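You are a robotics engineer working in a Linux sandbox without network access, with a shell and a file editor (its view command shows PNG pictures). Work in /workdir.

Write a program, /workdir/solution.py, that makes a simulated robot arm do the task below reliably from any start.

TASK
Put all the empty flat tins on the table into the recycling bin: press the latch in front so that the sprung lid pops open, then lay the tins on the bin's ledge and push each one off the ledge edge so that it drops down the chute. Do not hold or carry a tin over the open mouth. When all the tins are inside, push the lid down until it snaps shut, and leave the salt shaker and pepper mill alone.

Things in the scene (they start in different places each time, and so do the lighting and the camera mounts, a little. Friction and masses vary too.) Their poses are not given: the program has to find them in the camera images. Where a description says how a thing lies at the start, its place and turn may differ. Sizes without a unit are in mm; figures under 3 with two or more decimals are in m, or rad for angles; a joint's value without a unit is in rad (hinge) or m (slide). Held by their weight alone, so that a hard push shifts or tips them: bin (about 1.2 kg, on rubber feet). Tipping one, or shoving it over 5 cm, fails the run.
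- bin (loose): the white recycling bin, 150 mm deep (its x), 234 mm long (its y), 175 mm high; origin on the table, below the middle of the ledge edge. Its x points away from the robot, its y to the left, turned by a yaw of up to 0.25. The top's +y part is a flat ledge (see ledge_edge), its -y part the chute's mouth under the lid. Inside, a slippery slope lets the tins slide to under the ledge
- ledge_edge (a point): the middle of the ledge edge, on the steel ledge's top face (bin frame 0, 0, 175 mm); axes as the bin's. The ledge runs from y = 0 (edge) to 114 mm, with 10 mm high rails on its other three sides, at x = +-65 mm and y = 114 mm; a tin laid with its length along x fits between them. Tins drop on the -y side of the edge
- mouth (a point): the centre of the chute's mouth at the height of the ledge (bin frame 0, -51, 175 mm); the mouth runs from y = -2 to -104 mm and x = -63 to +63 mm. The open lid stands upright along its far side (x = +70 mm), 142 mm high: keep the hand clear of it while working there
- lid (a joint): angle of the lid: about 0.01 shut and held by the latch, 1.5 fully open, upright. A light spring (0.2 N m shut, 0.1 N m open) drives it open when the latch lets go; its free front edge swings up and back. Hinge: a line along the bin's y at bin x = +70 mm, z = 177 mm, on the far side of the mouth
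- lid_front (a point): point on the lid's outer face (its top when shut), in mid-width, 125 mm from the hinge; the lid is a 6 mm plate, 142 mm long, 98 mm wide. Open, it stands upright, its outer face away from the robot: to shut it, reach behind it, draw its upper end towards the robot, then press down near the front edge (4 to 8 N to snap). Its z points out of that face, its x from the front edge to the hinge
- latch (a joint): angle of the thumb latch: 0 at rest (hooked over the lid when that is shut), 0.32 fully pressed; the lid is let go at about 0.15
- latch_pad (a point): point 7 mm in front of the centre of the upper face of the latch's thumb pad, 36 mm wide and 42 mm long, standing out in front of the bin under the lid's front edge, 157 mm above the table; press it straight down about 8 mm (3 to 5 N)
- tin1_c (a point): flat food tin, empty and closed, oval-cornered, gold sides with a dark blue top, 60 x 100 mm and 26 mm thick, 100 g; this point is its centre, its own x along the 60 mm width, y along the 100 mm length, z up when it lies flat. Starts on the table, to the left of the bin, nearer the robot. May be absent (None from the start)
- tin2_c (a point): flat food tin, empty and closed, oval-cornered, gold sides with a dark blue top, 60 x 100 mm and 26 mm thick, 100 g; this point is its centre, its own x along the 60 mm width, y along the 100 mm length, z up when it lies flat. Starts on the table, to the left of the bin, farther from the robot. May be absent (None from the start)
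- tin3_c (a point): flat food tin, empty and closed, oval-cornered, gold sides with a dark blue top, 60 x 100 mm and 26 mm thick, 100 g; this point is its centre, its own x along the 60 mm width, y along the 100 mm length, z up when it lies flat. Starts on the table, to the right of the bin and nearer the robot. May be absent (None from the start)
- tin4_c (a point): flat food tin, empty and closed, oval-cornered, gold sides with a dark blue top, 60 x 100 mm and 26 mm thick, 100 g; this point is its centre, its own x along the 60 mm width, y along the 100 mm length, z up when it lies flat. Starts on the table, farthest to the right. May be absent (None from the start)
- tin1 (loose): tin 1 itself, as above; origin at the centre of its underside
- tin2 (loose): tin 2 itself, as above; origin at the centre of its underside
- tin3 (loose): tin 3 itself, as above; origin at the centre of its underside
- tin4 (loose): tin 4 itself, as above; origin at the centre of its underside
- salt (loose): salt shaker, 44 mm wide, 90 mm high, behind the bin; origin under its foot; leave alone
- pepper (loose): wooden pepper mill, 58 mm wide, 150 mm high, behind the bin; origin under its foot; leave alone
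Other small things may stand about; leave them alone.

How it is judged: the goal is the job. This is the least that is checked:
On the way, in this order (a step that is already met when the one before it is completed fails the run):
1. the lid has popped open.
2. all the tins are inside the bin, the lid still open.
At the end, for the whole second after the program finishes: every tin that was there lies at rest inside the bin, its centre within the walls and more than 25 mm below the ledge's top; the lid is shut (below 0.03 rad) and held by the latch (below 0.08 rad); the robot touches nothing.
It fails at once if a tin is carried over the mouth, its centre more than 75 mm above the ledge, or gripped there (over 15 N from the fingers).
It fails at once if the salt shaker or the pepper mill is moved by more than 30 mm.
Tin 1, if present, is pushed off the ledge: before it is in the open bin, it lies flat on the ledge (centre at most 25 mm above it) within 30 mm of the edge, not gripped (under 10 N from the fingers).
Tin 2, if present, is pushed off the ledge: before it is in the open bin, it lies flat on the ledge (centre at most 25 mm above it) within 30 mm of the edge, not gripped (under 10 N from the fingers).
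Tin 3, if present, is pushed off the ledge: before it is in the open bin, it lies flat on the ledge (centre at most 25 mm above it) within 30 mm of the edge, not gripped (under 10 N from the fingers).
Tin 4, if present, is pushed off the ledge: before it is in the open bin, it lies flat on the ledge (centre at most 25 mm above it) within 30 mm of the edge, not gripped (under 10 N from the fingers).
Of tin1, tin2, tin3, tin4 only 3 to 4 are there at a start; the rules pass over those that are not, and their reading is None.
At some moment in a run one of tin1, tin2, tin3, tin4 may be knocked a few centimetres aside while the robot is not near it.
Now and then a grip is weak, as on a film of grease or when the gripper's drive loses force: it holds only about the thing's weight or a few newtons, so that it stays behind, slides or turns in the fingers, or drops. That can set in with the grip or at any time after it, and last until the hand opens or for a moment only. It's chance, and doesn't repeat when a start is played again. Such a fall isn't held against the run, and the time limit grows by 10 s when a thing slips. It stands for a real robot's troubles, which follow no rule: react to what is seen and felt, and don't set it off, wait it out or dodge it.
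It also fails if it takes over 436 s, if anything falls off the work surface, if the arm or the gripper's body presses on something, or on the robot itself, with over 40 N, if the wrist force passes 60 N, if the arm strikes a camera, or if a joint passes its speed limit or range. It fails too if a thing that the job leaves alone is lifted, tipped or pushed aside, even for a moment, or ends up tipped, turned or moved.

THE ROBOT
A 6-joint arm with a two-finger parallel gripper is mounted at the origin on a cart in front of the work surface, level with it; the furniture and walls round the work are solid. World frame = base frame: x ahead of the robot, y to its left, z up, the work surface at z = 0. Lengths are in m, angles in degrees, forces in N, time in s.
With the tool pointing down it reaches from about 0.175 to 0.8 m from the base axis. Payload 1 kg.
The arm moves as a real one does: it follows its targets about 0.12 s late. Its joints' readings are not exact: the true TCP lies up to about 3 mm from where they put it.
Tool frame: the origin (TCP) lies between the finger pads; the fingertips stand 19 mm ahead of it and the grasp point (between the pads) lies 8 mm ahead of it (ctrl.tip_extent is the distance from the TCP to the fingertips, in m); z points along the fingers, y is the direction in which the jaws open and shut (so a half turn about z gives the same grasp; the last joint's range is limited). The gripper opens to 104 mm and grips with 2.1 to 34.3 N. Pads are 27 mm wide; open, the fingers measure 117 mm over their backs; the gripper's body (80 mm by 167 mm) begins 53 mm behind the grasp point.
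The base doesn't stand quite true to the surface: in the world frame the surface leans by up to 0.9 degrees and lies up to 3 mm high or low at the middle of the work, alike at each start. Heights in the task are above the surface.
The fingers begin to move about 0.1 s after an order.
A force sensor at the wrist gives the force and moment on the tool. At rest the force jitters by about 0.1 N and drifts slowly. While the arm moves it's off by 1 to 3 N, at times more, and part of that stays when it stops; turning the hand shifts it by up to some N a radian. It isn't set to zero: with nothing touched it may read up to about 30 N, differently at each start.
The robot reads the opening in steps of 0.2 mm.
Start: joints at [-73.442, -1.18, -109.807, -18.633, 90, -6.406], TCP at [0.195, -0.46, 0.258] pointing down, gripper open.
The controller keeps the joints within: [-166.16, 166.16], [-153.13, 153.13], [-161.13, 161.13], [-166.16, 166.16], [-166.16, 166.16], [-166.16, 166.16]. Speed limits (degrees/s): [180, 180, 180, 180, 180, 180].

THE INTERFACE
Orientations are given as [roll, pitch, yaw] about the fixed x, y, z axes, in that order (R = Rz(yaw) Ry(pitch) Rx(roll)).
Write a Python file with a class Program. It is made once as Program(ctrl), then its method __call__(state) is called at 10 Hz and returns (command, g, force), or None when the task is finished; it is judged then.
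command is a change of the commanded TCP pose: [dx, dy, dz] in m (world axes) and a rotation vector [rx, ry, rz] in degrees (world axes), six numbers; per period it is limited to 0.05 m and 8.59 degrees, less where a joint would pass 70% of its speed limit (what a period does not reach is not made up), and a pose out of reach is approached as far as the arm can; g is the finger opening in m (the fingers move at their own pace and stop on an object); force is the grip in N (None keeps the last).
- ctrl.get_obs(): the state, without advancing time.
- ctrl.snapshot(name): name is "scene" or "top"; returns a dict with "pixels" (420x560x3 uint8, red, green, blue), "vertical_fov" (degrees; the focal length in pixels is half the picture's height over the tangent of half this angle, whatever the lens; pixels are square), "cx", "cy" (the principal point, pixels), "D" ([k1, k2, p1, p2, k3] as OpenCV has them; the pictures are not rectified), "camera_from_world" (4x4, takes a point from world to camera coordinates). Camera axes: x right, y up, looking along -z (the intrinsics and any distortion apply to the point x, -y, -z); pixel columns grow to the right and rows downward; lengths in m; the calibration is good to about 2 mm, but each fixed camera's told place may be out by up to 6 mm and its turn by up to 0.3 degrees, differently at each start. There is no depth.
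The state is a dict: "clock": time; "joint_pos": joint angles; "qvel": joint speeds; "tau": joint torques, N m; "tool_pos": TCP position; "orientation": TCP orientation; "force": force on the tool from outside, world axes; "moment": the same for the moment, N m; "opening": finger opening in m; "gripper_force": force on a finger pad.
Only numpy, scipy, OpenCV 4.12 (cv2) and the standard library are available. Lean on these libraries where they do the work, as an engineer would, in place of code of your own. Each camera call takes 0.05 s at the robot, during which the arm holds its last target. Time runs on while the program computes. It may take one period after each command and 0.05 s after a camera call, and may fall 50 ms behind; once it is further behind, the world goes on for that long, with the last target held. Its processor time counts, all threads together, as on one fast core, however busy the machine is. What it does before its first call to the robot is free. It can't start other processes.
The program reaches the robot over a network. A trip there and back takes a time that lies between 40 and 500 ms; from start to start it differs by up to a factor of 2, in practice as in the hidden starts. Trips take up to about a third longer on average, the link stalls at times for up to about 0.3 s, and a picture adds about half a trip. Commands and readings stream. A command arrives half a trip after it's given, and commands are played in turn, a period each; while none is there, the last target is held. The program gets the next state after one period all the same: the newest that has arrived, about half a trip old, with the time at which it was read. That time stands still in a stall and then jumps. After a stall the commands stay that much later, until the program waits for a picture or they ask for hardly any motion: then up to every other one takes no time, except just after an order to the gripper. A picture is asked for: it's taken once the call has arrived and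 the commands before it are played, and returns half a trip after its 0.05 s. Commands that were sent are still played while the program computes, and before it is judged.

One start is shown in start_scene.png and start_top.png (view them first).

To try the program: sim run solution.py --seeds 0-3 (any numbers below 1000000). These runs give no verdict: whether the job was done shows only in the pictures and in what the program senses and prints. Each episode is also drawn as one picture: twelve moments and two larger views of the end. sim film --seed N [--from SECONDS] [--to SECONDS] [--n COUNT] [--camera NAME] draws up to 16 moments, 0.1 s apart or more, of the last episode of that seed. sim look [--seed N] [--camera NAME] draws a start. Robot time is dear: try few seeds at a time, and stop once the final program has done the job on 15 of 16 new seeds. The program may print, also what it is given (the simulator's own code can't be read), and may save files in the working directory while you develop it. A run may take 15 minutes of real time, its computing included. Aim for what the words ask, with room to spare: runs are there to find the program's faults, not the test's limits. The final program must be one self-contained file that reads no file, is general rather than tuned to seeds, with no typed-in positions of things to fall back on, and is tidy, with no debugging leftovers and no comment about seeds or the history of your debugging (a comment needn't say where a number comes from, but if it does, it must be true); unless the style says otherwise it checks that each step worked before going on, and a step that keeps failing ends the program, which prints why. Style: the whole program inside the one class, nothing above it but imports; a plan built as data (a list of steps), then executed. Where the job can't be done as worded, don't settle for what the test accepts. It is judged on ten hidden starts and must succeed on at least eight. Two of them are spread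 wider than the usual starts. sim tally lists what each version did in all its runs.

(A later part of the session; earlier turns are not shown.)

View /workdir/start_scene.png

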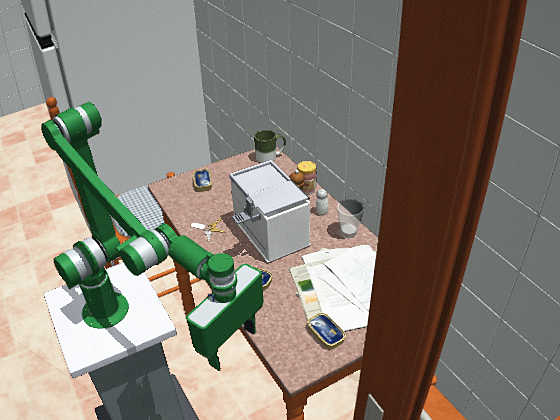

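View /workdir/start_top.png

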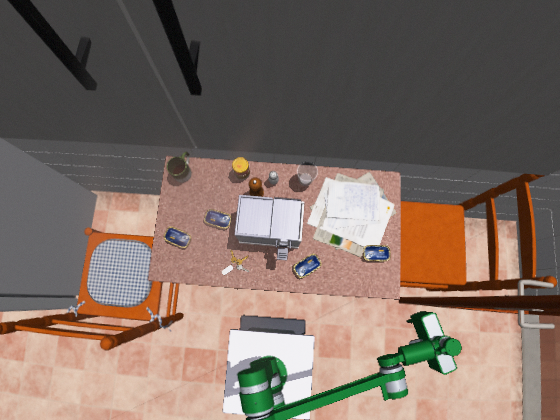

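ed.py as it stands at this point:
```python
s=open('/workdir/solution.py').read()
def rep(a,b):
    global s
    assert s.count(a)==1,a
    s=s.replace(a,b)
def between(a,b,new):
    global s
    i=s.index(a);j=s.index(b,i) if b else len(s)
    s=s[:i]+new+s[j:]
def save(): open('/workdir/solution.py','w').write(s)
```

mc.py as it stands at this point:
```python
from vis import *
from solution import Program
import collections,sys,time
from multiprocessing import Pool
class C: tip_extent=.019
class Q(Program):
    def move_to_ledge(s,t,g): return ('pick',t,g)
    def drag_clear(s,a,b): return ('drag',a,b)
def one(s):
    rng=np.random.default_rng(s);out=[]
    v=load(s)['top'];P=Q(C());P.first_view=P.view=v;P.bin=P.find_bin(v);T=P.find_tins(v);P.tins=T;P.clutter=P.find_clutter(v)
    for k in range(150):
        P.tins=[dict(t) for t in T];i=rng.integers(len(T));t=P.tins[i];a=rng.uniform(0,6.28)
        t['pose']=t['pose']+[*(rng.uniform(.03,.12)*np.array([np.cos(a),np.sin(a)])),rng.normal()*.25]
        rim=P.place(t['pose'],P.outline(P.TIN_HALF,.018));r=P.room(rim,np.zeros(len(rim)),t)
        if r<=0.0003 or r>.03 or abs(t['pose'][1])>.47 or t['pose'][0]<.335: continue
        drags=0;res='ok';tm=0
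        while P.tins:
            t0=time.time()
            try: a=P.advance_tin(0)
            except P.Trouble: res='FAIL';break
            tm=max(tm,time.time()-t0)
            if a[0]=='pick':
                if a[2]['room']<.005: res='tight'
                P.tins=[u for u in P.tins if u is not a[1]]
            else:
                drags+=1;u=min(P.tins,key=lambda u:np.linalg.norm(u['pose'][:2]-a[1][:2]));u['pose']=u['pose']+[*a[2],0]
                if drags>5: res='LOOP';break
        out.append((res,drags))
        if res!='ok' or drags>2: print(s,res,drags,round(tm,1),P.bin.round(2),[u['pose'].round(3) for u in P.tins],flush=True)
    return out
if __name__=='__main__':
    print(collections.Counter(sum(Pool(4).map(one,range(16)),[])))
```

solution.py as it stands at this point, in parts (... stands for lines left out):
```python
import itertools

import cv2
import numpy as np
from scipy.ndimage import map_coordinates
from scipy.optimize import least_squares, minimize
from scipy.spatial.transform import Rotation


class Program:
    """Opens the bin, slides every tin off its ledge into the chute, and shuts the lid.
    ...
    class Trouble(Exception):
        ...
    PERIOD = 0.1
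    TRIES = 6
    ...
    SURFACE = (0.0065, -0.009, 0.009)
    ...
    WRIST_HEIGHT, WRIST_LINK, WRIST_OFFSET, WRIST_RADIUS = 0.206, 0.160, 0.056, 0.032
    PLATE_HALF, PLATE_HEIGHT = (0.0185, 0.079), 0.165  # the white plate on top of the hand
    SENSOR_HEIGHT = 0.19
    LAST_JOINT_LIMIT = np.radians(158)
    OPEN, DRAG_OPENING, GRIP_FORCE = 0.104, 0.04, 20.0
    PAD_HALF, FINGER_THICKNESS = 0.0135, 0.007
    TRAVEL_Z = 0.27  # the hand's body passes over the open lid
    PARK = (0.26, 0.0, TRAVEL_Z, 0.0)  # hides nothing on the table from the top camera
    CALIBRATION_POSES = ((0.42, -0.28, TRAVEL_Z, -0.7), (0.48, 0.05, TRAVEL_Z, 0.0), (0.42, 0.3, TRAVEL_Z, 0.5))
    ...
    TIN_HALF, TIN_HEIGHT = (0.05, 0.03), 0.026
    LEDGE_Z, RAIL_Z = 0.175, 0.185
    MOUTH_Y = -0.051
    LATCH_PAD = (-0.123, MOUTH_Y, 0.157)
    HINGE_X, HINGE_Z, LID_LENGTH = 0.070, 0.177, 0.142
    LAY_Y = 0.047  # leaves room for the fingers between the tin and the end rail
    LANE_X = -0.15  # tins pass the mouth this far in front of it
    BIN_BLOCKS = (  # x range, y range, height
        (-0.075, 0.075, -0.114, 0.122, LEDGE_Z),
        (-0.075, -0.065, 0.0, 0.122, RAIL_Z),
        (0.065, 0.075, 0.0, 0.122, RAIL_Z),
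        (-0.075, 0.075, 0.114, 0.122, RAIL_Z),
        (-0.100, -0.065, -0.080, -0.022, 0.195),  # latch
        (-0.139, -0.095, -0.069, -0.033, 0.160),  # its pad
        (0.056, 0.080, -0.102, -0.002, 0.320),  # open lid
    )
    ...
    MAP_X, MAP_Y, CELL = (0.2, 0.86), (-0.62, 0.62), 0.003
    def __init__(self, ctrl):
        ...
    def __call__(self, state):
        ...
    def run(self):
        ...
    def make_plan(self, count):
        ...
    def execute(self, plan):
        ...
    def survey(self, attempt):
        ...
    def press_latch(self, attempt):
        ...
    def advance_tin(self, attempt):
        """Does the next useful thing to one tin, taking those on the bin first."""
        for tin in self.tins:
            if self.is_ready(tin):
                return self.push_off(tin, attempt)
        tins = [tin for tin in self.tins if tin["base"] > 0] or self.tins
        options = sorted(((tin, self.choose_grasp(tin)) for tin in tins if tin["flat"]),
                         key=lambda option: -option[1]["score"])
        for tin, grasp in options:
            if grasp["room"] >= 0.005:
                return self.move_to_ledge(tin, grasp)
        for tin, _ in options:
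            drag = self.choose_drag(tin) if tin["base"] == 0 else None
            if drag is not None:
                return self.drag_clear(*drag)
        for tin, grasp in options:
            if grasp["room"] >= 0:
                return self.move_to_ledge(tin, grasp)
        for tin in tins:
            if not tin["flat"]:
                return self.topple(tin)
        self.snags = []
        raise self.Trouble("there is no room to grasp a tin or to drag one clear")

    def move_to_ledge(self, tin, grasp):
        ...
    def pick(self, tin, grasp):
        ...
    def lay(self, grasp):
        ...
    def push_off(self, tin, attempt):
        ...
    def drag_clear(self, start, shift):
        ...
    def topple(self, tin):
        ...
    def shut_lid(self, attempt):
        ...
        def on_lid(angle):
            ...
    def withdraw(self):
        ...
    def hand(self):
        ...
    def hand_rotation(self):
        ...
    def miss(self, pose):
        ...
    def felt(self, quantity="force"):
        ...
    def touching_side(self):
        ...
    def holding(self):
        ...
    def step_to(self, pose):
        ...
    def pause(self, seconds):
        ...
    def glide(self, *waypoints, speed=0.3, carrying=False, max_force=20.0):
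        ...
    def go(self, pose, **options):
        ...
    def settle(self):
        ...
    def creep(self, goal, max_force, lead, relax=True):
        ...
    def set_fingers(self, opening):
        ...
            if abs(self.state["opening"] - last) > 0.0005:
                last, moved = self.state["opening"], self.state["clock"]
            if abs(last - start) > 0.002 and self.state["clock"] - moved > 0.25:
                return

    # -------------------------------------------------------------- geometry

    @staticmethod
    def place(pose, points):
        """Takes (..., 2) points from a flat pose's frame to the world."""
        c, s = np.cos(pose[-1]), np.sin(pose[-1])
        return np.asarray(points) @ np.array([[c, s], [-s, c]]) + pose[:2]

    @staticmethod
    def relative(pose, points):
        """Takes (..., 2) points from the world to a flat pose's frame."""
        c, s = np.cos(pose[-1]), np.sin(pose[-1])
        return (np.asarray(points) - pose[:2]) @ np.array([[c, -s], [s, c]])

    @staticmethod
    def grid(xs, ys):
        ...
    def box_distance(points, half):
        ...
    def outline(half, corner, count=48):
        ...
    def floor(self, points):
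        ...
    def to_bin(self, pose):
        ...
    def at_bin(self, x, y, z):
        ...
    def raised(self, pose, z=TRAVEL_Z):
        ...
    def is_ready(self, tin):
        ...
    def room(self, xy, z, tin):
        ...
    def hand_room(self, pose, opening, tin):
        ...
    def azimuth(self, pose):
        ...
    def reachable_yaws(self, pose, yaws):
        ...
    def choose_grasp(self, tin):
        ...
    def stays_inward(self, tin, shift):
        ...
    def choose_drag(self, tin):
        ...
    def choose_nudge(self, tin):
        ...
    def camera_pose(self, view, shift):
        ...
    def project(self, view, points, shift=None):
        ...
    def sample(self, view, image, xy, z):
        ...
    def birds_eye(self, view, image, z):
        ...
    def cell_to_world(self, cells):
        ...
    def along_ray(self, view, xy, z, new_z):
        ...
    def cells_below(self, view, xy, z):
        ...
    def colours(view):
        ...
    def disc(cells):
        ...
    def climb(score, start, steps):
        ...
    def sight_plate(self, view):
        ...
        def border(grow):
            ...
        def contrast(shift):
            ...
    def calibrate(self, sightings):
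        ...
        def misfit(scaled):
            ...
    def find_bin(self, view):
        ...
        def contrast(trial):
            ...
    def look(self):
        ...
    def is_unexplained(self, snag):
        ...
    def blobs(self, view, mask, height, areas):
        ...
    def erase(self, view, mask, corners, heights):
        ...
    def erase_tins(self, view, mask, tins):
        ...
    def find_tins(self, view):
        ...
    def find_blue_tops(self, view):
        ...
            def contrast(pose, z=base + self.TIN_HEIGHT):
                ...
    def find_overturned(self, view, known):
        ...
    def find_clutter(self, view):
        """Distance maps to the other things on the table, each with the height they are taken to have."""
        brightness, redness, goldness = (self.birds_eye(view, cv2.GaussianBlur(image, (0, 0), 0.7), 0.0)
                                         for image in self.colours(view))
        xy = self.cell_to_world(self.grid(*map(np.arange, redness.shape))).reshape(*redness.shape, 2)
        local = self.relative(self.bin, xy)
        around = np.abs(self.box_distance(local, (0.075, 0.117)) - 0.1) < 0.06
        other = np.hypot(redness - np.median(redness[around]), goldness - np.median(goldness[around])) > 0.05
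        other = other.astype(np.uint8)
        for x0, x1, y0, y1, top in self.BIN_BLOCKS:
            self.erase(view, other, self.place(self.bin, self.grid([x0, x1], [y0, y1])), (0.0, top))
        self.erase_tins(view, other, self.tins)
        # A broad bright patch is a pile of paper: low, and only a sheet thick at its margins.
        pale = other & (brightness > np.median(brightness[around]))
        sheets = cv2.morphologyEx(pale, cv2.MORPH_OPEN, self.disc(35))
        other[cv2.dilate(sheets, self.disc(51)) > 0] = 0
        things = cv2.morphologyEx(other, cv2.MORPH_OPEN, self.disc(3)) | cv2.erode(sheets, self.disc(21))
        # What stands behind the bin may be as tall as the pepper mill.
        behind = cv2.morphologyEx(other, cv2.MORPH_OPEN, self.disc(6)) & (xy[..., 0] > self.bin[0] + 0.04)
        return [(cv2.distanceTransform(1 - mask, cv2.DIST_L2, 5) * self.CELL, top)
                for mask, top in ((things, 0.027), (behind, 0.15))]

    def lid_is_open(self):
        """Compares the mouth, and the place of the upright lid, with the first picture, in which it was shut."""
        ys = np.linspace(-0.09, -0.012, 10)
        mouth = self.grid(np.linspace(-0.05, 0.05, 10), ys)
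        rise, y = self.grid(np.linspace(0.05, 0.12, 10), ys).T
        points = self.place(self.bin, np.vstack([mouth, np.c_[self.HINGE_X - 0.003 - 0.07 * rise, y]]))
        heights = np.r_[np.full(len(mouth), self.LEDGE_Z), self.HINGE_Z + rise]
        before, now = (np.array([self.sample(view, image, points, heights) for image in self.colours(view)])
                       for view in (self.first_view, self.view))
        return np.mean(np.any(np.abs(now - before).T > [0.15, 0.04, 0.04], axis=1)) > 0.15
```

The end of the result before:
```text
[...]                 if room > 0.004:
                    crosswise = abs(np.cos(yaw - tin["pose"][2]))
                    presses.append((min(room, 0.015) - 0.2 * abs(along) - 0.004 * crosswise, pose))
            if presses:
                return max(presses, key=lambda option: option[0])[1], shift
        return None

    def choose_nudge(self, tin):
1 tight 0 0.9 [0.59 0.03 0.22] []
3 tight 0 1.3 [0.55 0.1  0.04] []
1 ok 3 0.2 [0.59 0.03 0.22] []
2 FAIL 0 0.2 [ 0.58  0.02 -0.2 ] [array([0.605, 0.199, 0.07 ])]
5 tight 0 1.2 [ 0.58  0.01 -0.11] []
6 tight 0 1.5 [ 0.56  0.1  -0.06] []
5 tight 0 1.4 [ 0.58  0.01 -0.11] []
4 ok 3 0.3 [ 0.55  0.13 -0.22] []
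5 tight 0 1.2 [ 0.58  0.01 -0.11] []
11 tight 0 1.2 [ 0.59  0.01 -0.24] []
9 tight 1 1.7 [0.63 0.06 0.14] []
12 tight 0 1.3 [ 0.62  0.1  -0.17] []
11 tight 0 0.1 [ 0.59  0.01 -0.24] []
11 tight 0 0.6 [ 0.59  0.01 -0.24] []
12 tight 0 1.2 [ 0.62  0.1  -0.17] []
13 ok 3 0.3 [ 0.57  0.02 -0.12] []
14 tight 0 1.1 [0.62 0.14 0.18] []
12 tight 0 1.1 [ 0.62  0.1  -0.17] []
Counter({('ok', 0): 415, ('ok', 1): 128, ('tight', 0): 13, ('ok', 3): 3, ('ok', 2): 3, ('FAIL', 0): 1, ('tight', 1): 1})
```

```bash
cd /workdir; sed -i "s/if a\[2\]\['room'\]<.005: res='tight'/if a[2]['room']<.005: res='tight';print('   T',s,a[1]['pose'].round(3),P.to_bin(a[1]['pose']).round(3),round(np.degrees(a[1]['pose'][2]-P.bin[2])),round(a[2]['room'],4),len(P.tins))/" mc.py; OMP_NUM_THREADS=1 python3 mc.py | grep "  T"
```

```text
   T 1 [0.703 0.18  1.119] [0.141 0.117] 51 0.0 1
   T 3 [0.642 0.443 1.416] [0.101 0.34 ] 79 0.0 1
   T 5 [0.637 0.445 0.73 ] [0.005 0.434] 48 0.0 1
   T 6 [0.621 0.461 1.75 ] [0.041 0.369] 104 0.0 1
   T 5 [0.671 0.416 1.395] [0.042 0.409] 86 0.0 1
   T 5 [0.645 0.424 0.571] [0.015 0.414] 39 0.0 1
   T 11 [0.669 0.372 1.688] [-0.007  0.366] 110 0.0 1
   T 9 [0.661 0.42  2.353] [0.081 0.349] 127 0.0 1
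   T 11 [0.369 0.2   0.755] [-0.258  0.128] 57 0.0043 1
   T 12 [0.677 0.399 1.722] [0.007 0.307] 108 0.0 1
   T 11 [0.722 0.274 1.781] [0.068 0.283] 116 0.0 1
   T 12 [0.683 0.398 1.735] [0.013 0.307] 109 0.0 1
   T 14 [0.651 0.423 0.739] [0.078 0.273] 32 0.0 1
   T 12 [0.667 0.418 1.384] [-0.006  0.325] 89 0.0 1
```

```bash
cd /workdir; python3 - <<'E'
from ed import *
import ed
rep('''        things = cv2.morphologyEx(other,''','''        # Beyond the table's ends, hardly any of a strip along x has the table's colour.
        strips = label(other[np.abs(xy[:, 0, 0] - self.bin[0] + 0.1) < 0.1].mean(0) < 0.8)[0]
        other[:, strips != strips[np.abs(xy[0, :, 1] - self.bin[1]).argmin()]] = 0
        things = cv2.morphologyEx(other,''')
rep('''        return [(cv2.distanceTransform(1 - mask, cv2.DIST_L2, 5) * self.CELL, top)
''','''        return [((cv2.distanceTransform(1 - mask, cv2.DIST_L2, 5) - cv2.distanceTransform(mask, cv2.DIST_L2, 5))
                 * self.CELL, top)
''')
between("        return [((cv2.distanceTransform","    def lid_is_open",'''        return [(self.signed_distance(things), 0.027), (self.signed_distance(behind), 0.15)]

''')
rep('''    @staticmethod
    def climb''','''    def signed_distance(self, mask):
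        outside, inside = (cv2.distanceTransform(part, cv2.DIST_L2, 5) for part in (1 - mask, mask))
        return (outside - inside) * self.CELL

    @staticmethod
    def climb''')
rep("import map_coordinates","import label, map_coordinates")
rep('''grasp["room"] >= 0:''','''grasp["room"] >= 0.002:''')
ed.save()
E
sed -i 's/\[0\]\[0\]==0/[0][0]<=0/; s/\[1\]\[0\]==0/[1][0]<=0/' off.py; python3 off.py | head -16 | cut -c1-170; OMP_NUM_THREADS=1 python3 mc.py
```

View /workdir/m.png

```text
0 [ 0.606  0.085 -0.251] [0.21 0.25 0.01] [(12, 0, 0.104, ''), (12, 0, 0.104, ''), (12, 0, 0.104, '')] [0.0001 0.     0.0009]
1 [0.59  0.034 0.221] [0.16 0.21 0.1 ] [(2, -0.009, 0.104, [-0.08, 0.0]), (12, 0, 0.104, ''), (12, 0, 0.104, '')] [0.     0.0001 0.0002]
2 [ 0.577  0.015 -0.204] [0.12 0.22 0.1 ] [(12, 0, 0.104, ''), (12, 0, 0.104, ''), (12, 0, 0.104, ''), (6, -0.018, 0.104, '')] [0.     0.     0.0002]
3 [0.554 0.099 0.038] [0.19 0.24 0.08] [(10, 0.018, 0.104, ''), (12, 0, 0.104, ''), (12, 0, 0.104, ''), (12, 0, 0.104, '')] [0.0001 0.     0.0002]
4 [ 0.546  0.129 -0.217] [0.11 0.16 0.09] [(0, -0.009, 0.104, [-0.03, 0.0]), (12, 0, 0.104, ''), (12, 0, 0.104, ''), (12, 0, 0.104, '')] [0.0001 0.     0.0003]
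5 [ 0.583  0.014 -0.114] [0.16 0.23 0.01] [(12, 0, 0.104, ''), (12, 0, 0.104, ''), (12, 0, 0.104, '')] [0.     0.     0.0005]
6 [ 0.558  0.095 -0.062] [0.12 0.18 0.01] [(12, 0, 0.104, ''), (12, 0, 0.104, ''), (12, 0, 0.104, '')] [0.     0.     0.0002]
7 [ 0.586  0.178 -0.136] [0.13 0.18 0.02] [(12, 0.018, 0.104, ''), (12, 0, 0.104, ''), (12, 0, 0.104, '')] [0. 0. 0.]
8 [0.576 0.135 0.143] [0.1  0.16 0.01] [(12, 0, 0.104, ''), (12, 0, 0.104, ''), (12, 0, 0.104, '')] [0.0001 0.     0.0005]
9 [0.63  0.063 0.139] [0.16 0.24 0.07] [(-2, 0.018, 0.104, [-0.025, 0.043]), (12, 0, 0.104, ''), (12, 0, 0.104, ''), (12, 0, 0.104, '')] [0.0001 0.     0.0005]
10 [ 0.618  0.023 -0.175] [0.16 0.21 0.02] [(12, 0, 0.104, ''), (12, 0, 0.104, ''), (12, 0, 0.104, ''), (12, 0, 0.104, '')] [0. 0. 0.]
11 [ 0.59   0.015 -0.237] [0.15 0.2  0.01] [(12, 0, 0.104, ''), (12, 0, 0.104, ''), (12, 0, 0.104, '')] [0.0001 0.     0.0024]
12 [ 0.619  0.097 -0.167] [0.15 0.27 0.02] [(12, 0, 0.104, ''), (12, 0, 0.104, ''), (12, 0, 0.104, ''), (12, 0, 0.104, '')] [0.     0.     0.0008]
13 [ 0.568  0.025 -0.121] [0.15 0.25 0.06] [(11, 0, 0.104, ''), (12, -0.018, 0.104, ''), (12, 0, 0.104, ''), (12, 0, 0.104, '')] [0.     0.     0.0001]
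14 [0.623 0.14  0.182] [0.15 0.25 0.02] [(12, 0, 0.104, ''), (12, 0, 0.104, ''), (12, 0, 0.104, ''), (12, 0, 0.104, '')] [0.0003 0.     0.0026]
15 [ 0.573  0.027 -0.226] [0.17 0.21 0.1 ] [(7, 0.018, 0.104, ''), (12, 0, 0.104, ''), (12, 0, 0.104, '')] [0.0001 0.     0.0011]
1 FAIL 0 0.1 [0.59 0.03 0.22] [array([0.703, 0.18 , 1.119])]
3 FAIL 0 0.1 [0.55 0.1  0.04] [array([0.642, 0.443, 1.416])]
1 ok 3 0.2 [0.59 0.03 0.22] []
2 FAIL 0 0.2 [ 0.58  0.02 -0.2 ] [array([0.605, 0.199, 0.07 ])]
6 FAIL 0 0.1 [ 0.56  0.1  -0.06] [array([0.621, 0.461, 1.75 ])]
4 ok 3 0.2 [ 0.55  0.13 -0.22] []
9 FAIL 1 1.7 [0.63 0.06 0.14] [array([0.661, 0.42 , 2.353])]
11 FAIL 0 0.1 [ 0.59  0.01 -0.24] [array([0.669, 0.372, 1.688])]
   T 11 [0.369 0.2   0.755] [-0.258  0.128] 57 0.0043 1
11 tight 0 0.1 [ 0.59  0.01 -0.24] []
12 FAIL 0 0.1 [ 0.62  0.1  -0.17] [array([0.677, 0.399, 1.722])]
   T 11 [0.722 0.274 1.781] [0.068 0.283] 116 0.0028 1
11 tight 0 0.6 [ 0.59  0.01 -0.24] []
12 FAIL 0 0.1 [ 0.62  0.1  -0.17] [array([0.683, 0.398, 1.735])]
13 ok 3 0.2 [ 0.57  0.02 -0.12] []
14 FAIL 0 0.1 [0.62 0.14 0.18] [array([0.651, 0.423, 0.739])]
12 FAIL 0 0.1 [ 0.62  0.1  -0.17] [array([0.667, 0.418, 1.384])]
Counter({('ok', 0): 391, ('ok', 1): 124, ('FAIL', 0): 9, ('ok', 3): 3, ('ok', 2): 3, ('tight', 0): 2, ('FAIL', 1): 1})
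```

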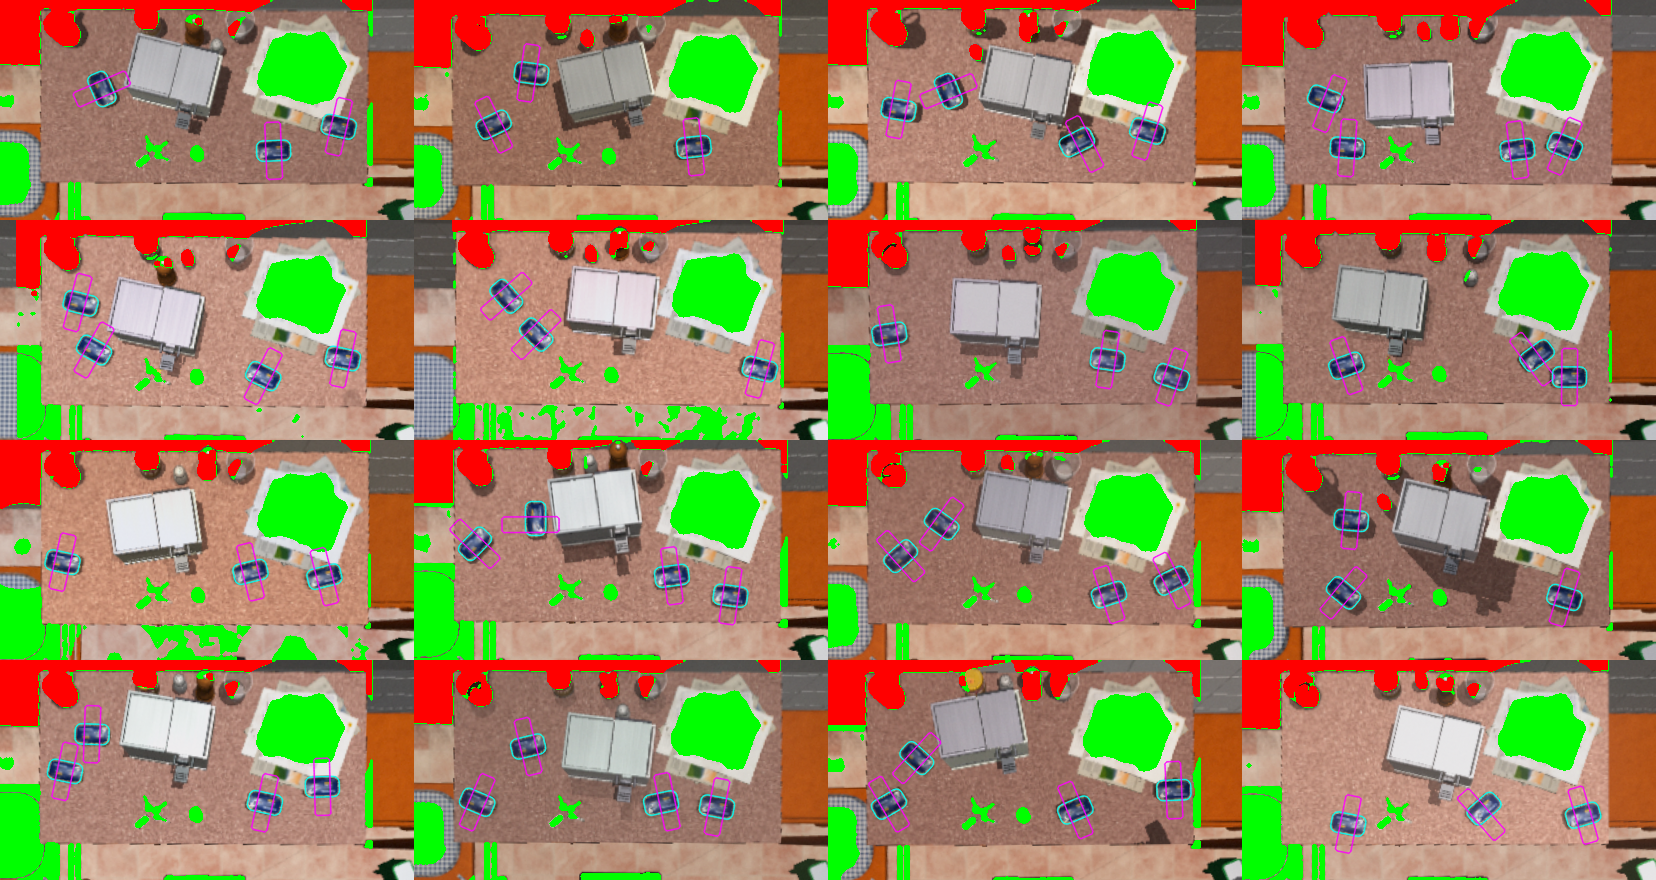

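```bash
cd /workdir; python3 - <<'E'
from ed import *
import ed
between("        # Beyond the table's ends","        things = cv2",'''        # Any other broad patch lies beyond the table's edge.
        other[cv2.dilate(cv2.morphologyEx(other, cv2.MORPH_OPEN, np.ones((49, 49))), self.disc(3)) > 0] = 0
''')
rep("import label, map_coordinates","import map_coordinates")
ed.save()
E
python3 off.py >/dev/null; OMP_NUM_THREADS=1 python3 mc.py
```

View /workdir/m.png

```text
1 FAIL 0 0.1 [0.59 0.03 0.22] [array([0.703, 0.18 , 1.119])]
1 ok 3 0.2 [0.59 0.03 0.22] []
2 FAIL 0 0.2 [ 0.58  0.02 -0.2 ] [array([0.605, 0.199, 0.07 ])]
4 ok 3 0.4 [ 0.55  0.13 -0.22] []
11 FAIL 0 0.1 [ 0.59  0.01 -0.24] [array([0.669, 0.372, 1.688])]
12 FAIL 0 0.1 [ 0.62  0.1  -0.17] [array([0.677, 0.399, 1.722])]
   T 11 [0.369 0.2   0.755] [-0.258  0.128] 57 0.0043 1
11 tight 0 0.1 [ 0.59  0.01 -0.24] []
   T 11 [0.722 0.274 1.781] [0.068 0.283] 116 0.0028 1
11 tight 0 0.6 [ 0.59  0.01 -0.24] []
12 FAIL 0 0.1 [ 0.62  0.1  -0.17] [array([0.683, 0.398, 1.735])]
13 ok 3 0.3 [ 0.57  0.02 -0.12] []
Counter({('ok', 0): 376, ('ok', 1): 130, ('FAIL', 0): 5, ('ok', 3): 3, ('ok', 2): 3, ('tight', 0): 2})
```

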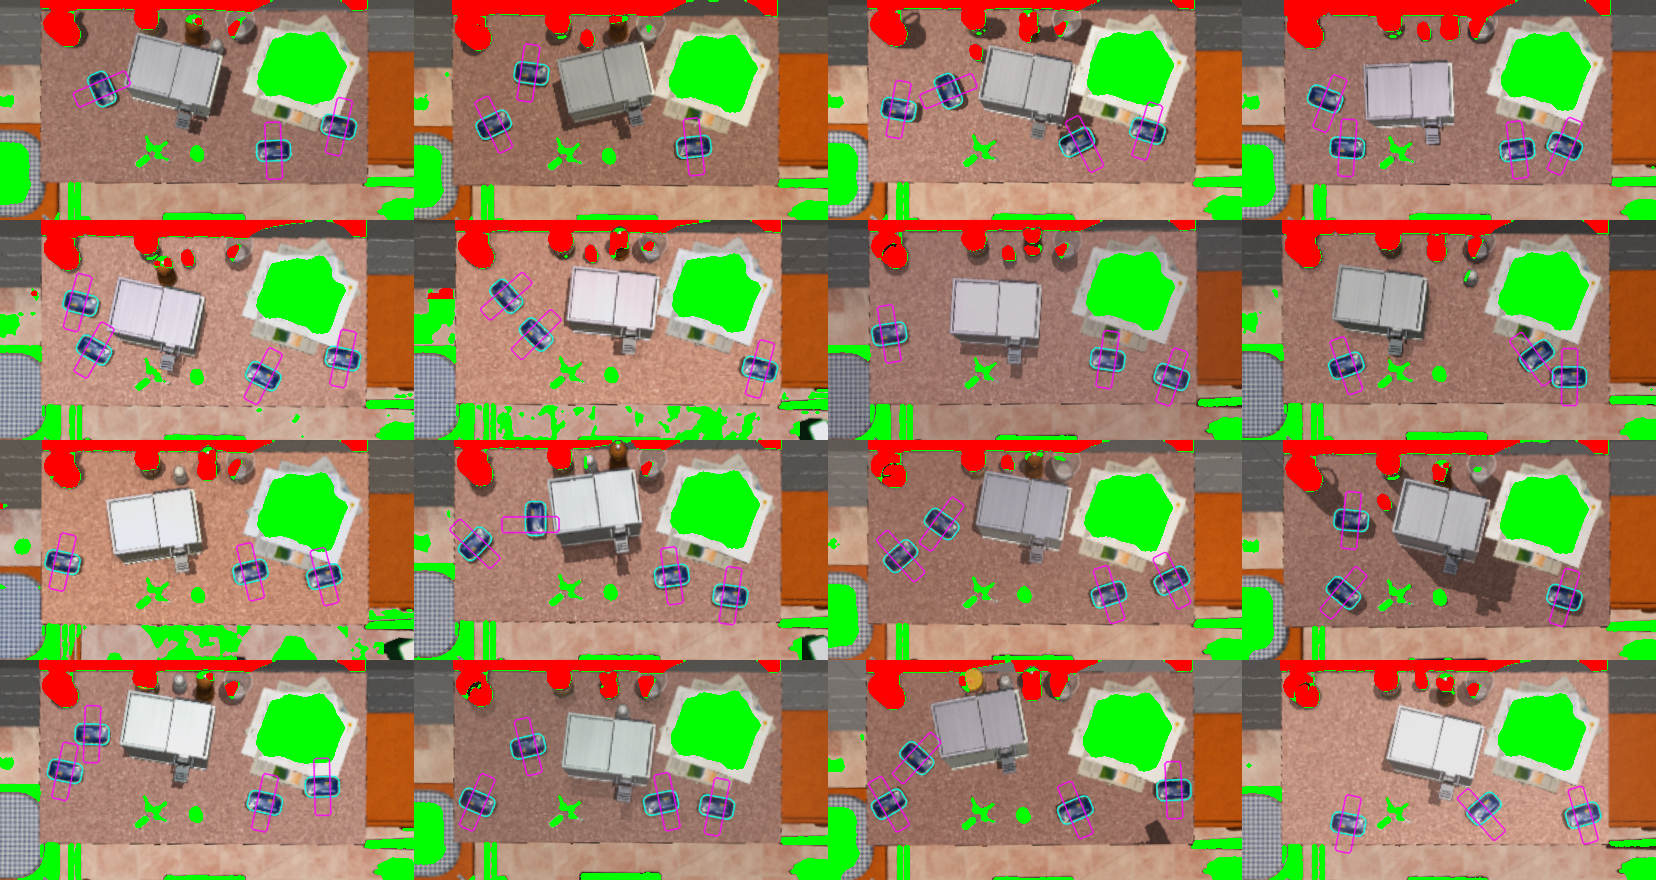

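```bash
cd /workdir; sim run solution.py --seeds 105,200,201,202 | tee -a final.log
```

```text
seed 105: ran (203.46 s, 1.14 s of it while the program computed)
  peaks (forces smoothed over 0.04 s; joint_speed as a share of its limit): {'wrist_N': 15.91, 'joint_speed': 0.5}
  printed:
      0.0 s: find the bin and the tins
     13.6 s: open the lid
     24.9 s: lay tin 1 of 3 on the ledge
             a finger met something on the way down
     37.1 s: lay tin 1 of 3 on the ledge (try 2)
     65.7 s: push tin 1 of 3 off the ledge
     80.7 s: lay tin 2 of 3 on the ledge
             no room to grasp the tin: dragging it clear
     98.8 s: lay tin 2 of 3 on the ledge (try 2)
    125.0 s: push tin 2 of 3 off the ledge
    140.4 s: lay tin 3 of 3 on the ledge
    167.1 s: push tin 3 of 3 off the ledge
    182.4 s: shut the lid
    done: no tin is left in sight and the lid is shut
seed 200: ran (163.21 s, 0.69 s of it while the program computed)
  peaks (forces smoothed over 0.04 s; joint_speed as a share of its limit): {'wrist_N': 17.73, 'joint_speed': 0.49}
  printed:
      0.0 s: find the bin and the tins
     13.1 s: open the lid
     23.6 s: lay tin 1 of 3 on the ledge
     48.9 s: push tin 1 of 3 off the ledge
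     63.2 s: lay tin 2 of 3 on the ledge
     90.5 s: push tin 2 of 3 off the ledge
    104.4 s: lay tin 3 of 3 on the ledge
    130.5 s: push tin 3 of 3 off the ledge
    144.7 s: shut the lid
    done: no tin is left in sight and the lid is shut
seed 201: ran (161.69 s, 0.77 s of it while the program computed)
  peaks (forces smoothed over 0.04 s; joint_speed as a share of its limit): {'wrist_N': 15.69, 'joint_speed': 0.5}
  printed:
      0.0 s: find the bin and the tins
     12.5 s: open the lid
     23.2 s: lay tin 1 of 3 on the ledge
     47.0 s: push tin 1 of 3 off the ledge
     61.0 s: lay tin 2 of 3 on the ledge
     86.0 s: push tin 2 of 3 off the ledge
    100.1 s: lay tin 3 of 3 on the ledge
    127.2 s: push tin 3 of 3 off the ledge
    141.0 s: shut the lid
    done: no tin is left in sight and the lid is shut
seed 202: ran (249.67 s, 1.03 s of it while the program computed)
  peaks (forces smoothed over 0.04 s; joint_speed as a share of its limit): {'wrist_N': 16.84, 'joint_speed': 0.47}
  printed:
      0.0 s: find the bin and the tins
     13.6 s: open the lid
     25.0 s: lay tin 1 of 4 on the ledge
             felt no ledge under the tin
     52.2 s: lay tin 1 of 4 on the ledge (try 2)
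     73.8 s: push tin 1 of 4 off the ledge
     89.5 s: lay tin 2 of 4 on the ledge
             felt no ledge under the tin
    117.9 s: push tin 2 of 4 off the ledge
    133.7 s: lay tin 3 of 4 on the ledge
    163.0 s: push tin 3 of 4 off the ledge
    178.8 s: lay tin 4 of 4 on the ledge
    213.0 s: push tin 4 of 4 off the ledge
    228.5 s: shut the lid
    done: no tin is left in sight and the lid is shut
seed 105 drawn, picture: /workdir/pics/film_41_105.png
seed 200 drawn, picture: /workdir/pics/film_41_200.png
seed 201 drawn, picture: /workdir/pics/film_41_201.png
seed 202 drawn, picture: /workdir/pics/film_41_202.png
4 run
```

```bash
cd /workdir; python3 - <<'E'
import subprocess,re,cv2,numpy as np
ims=[]
for cam,(x,y),ts in(('scene',(285,180),((40,43),(45,48),(108,111))),('top',(265,220),((25,52),(73.6,117.6),(228,229)))):
  r=[]
  for a,b in ts:
    o=subprocess.run(f'sim film --seed 202 --from {a} --to {b} --n 2 --camera {cam}',shell=True,capture_output=True,text=True).stdout
    im=cv2.imread(re.search(r'/workdir\S+png',o)[0]);k=600/560;h=55 if cam=='scene' else 70
    for j in(0,600): r.append(cv2.resize(im[int((y-h)*k):int((y+h)*k),j+int((x-h)*k):j+int((x+h)*k)],(480,480),interpolation=cv2.INTER_CUBIC))
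  ims+=r
cv2.imwrite('m.png',np.vstack([np.hstack(ims[i:i+4]) for i in(0,4,8)]))
E
```

View /workdir/m.png

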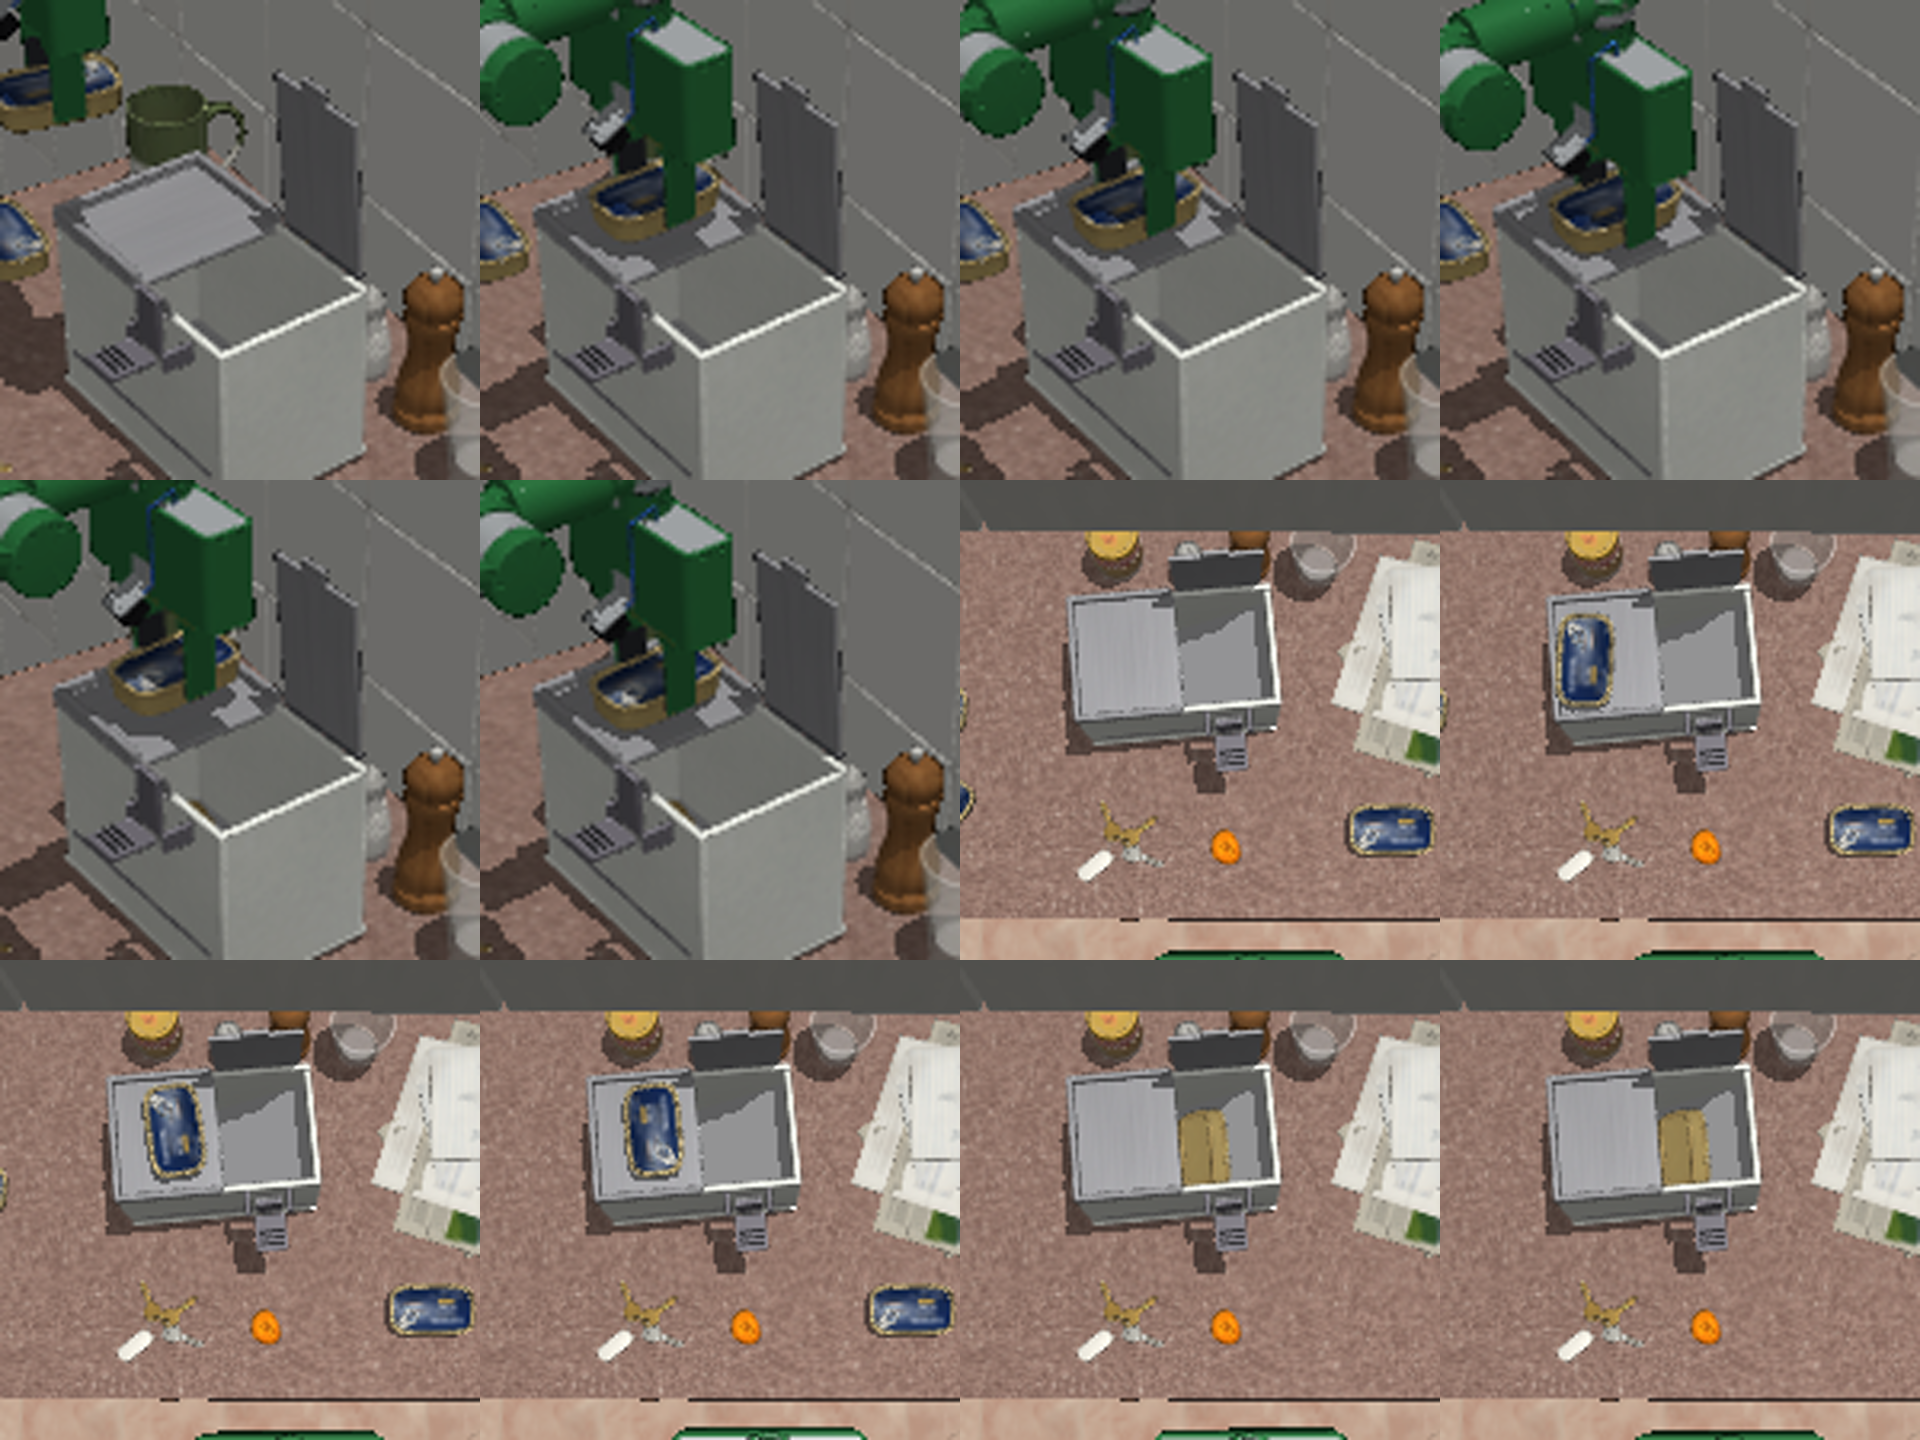

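```bash
cd /workdir; python3 - <<'E'
import subprocess,re,cv2,numpy as np
r=[];x,y=275,165
for a in (46.6,47.6,48.4,48.8,49.2,49.6):
    o=subprocess.run(f'sim film --seed 202 --from {a} --to {a+(.5 if a<48 else .2)} --n 2 --camera scene',shell=True,capture_output=True,text=True).stdout
    im=cv2.imread(re.search(r'/workdir\S+png',o)[0]);k=600/560;h=45
    for j in(0,600): r.append(cv2.resize(im[int((y-h)*k):int((y+h)*k),j+int((x-h)*k):j+int((x+h)*k)],(480,480),interpolation=cv2.INTER_CUBIC))
cv2.imwrite('m.png',np.vstack([np.hstack(r[i:i+4]) for i in(0,4,8)]))
E
```

View /workdir/m.png

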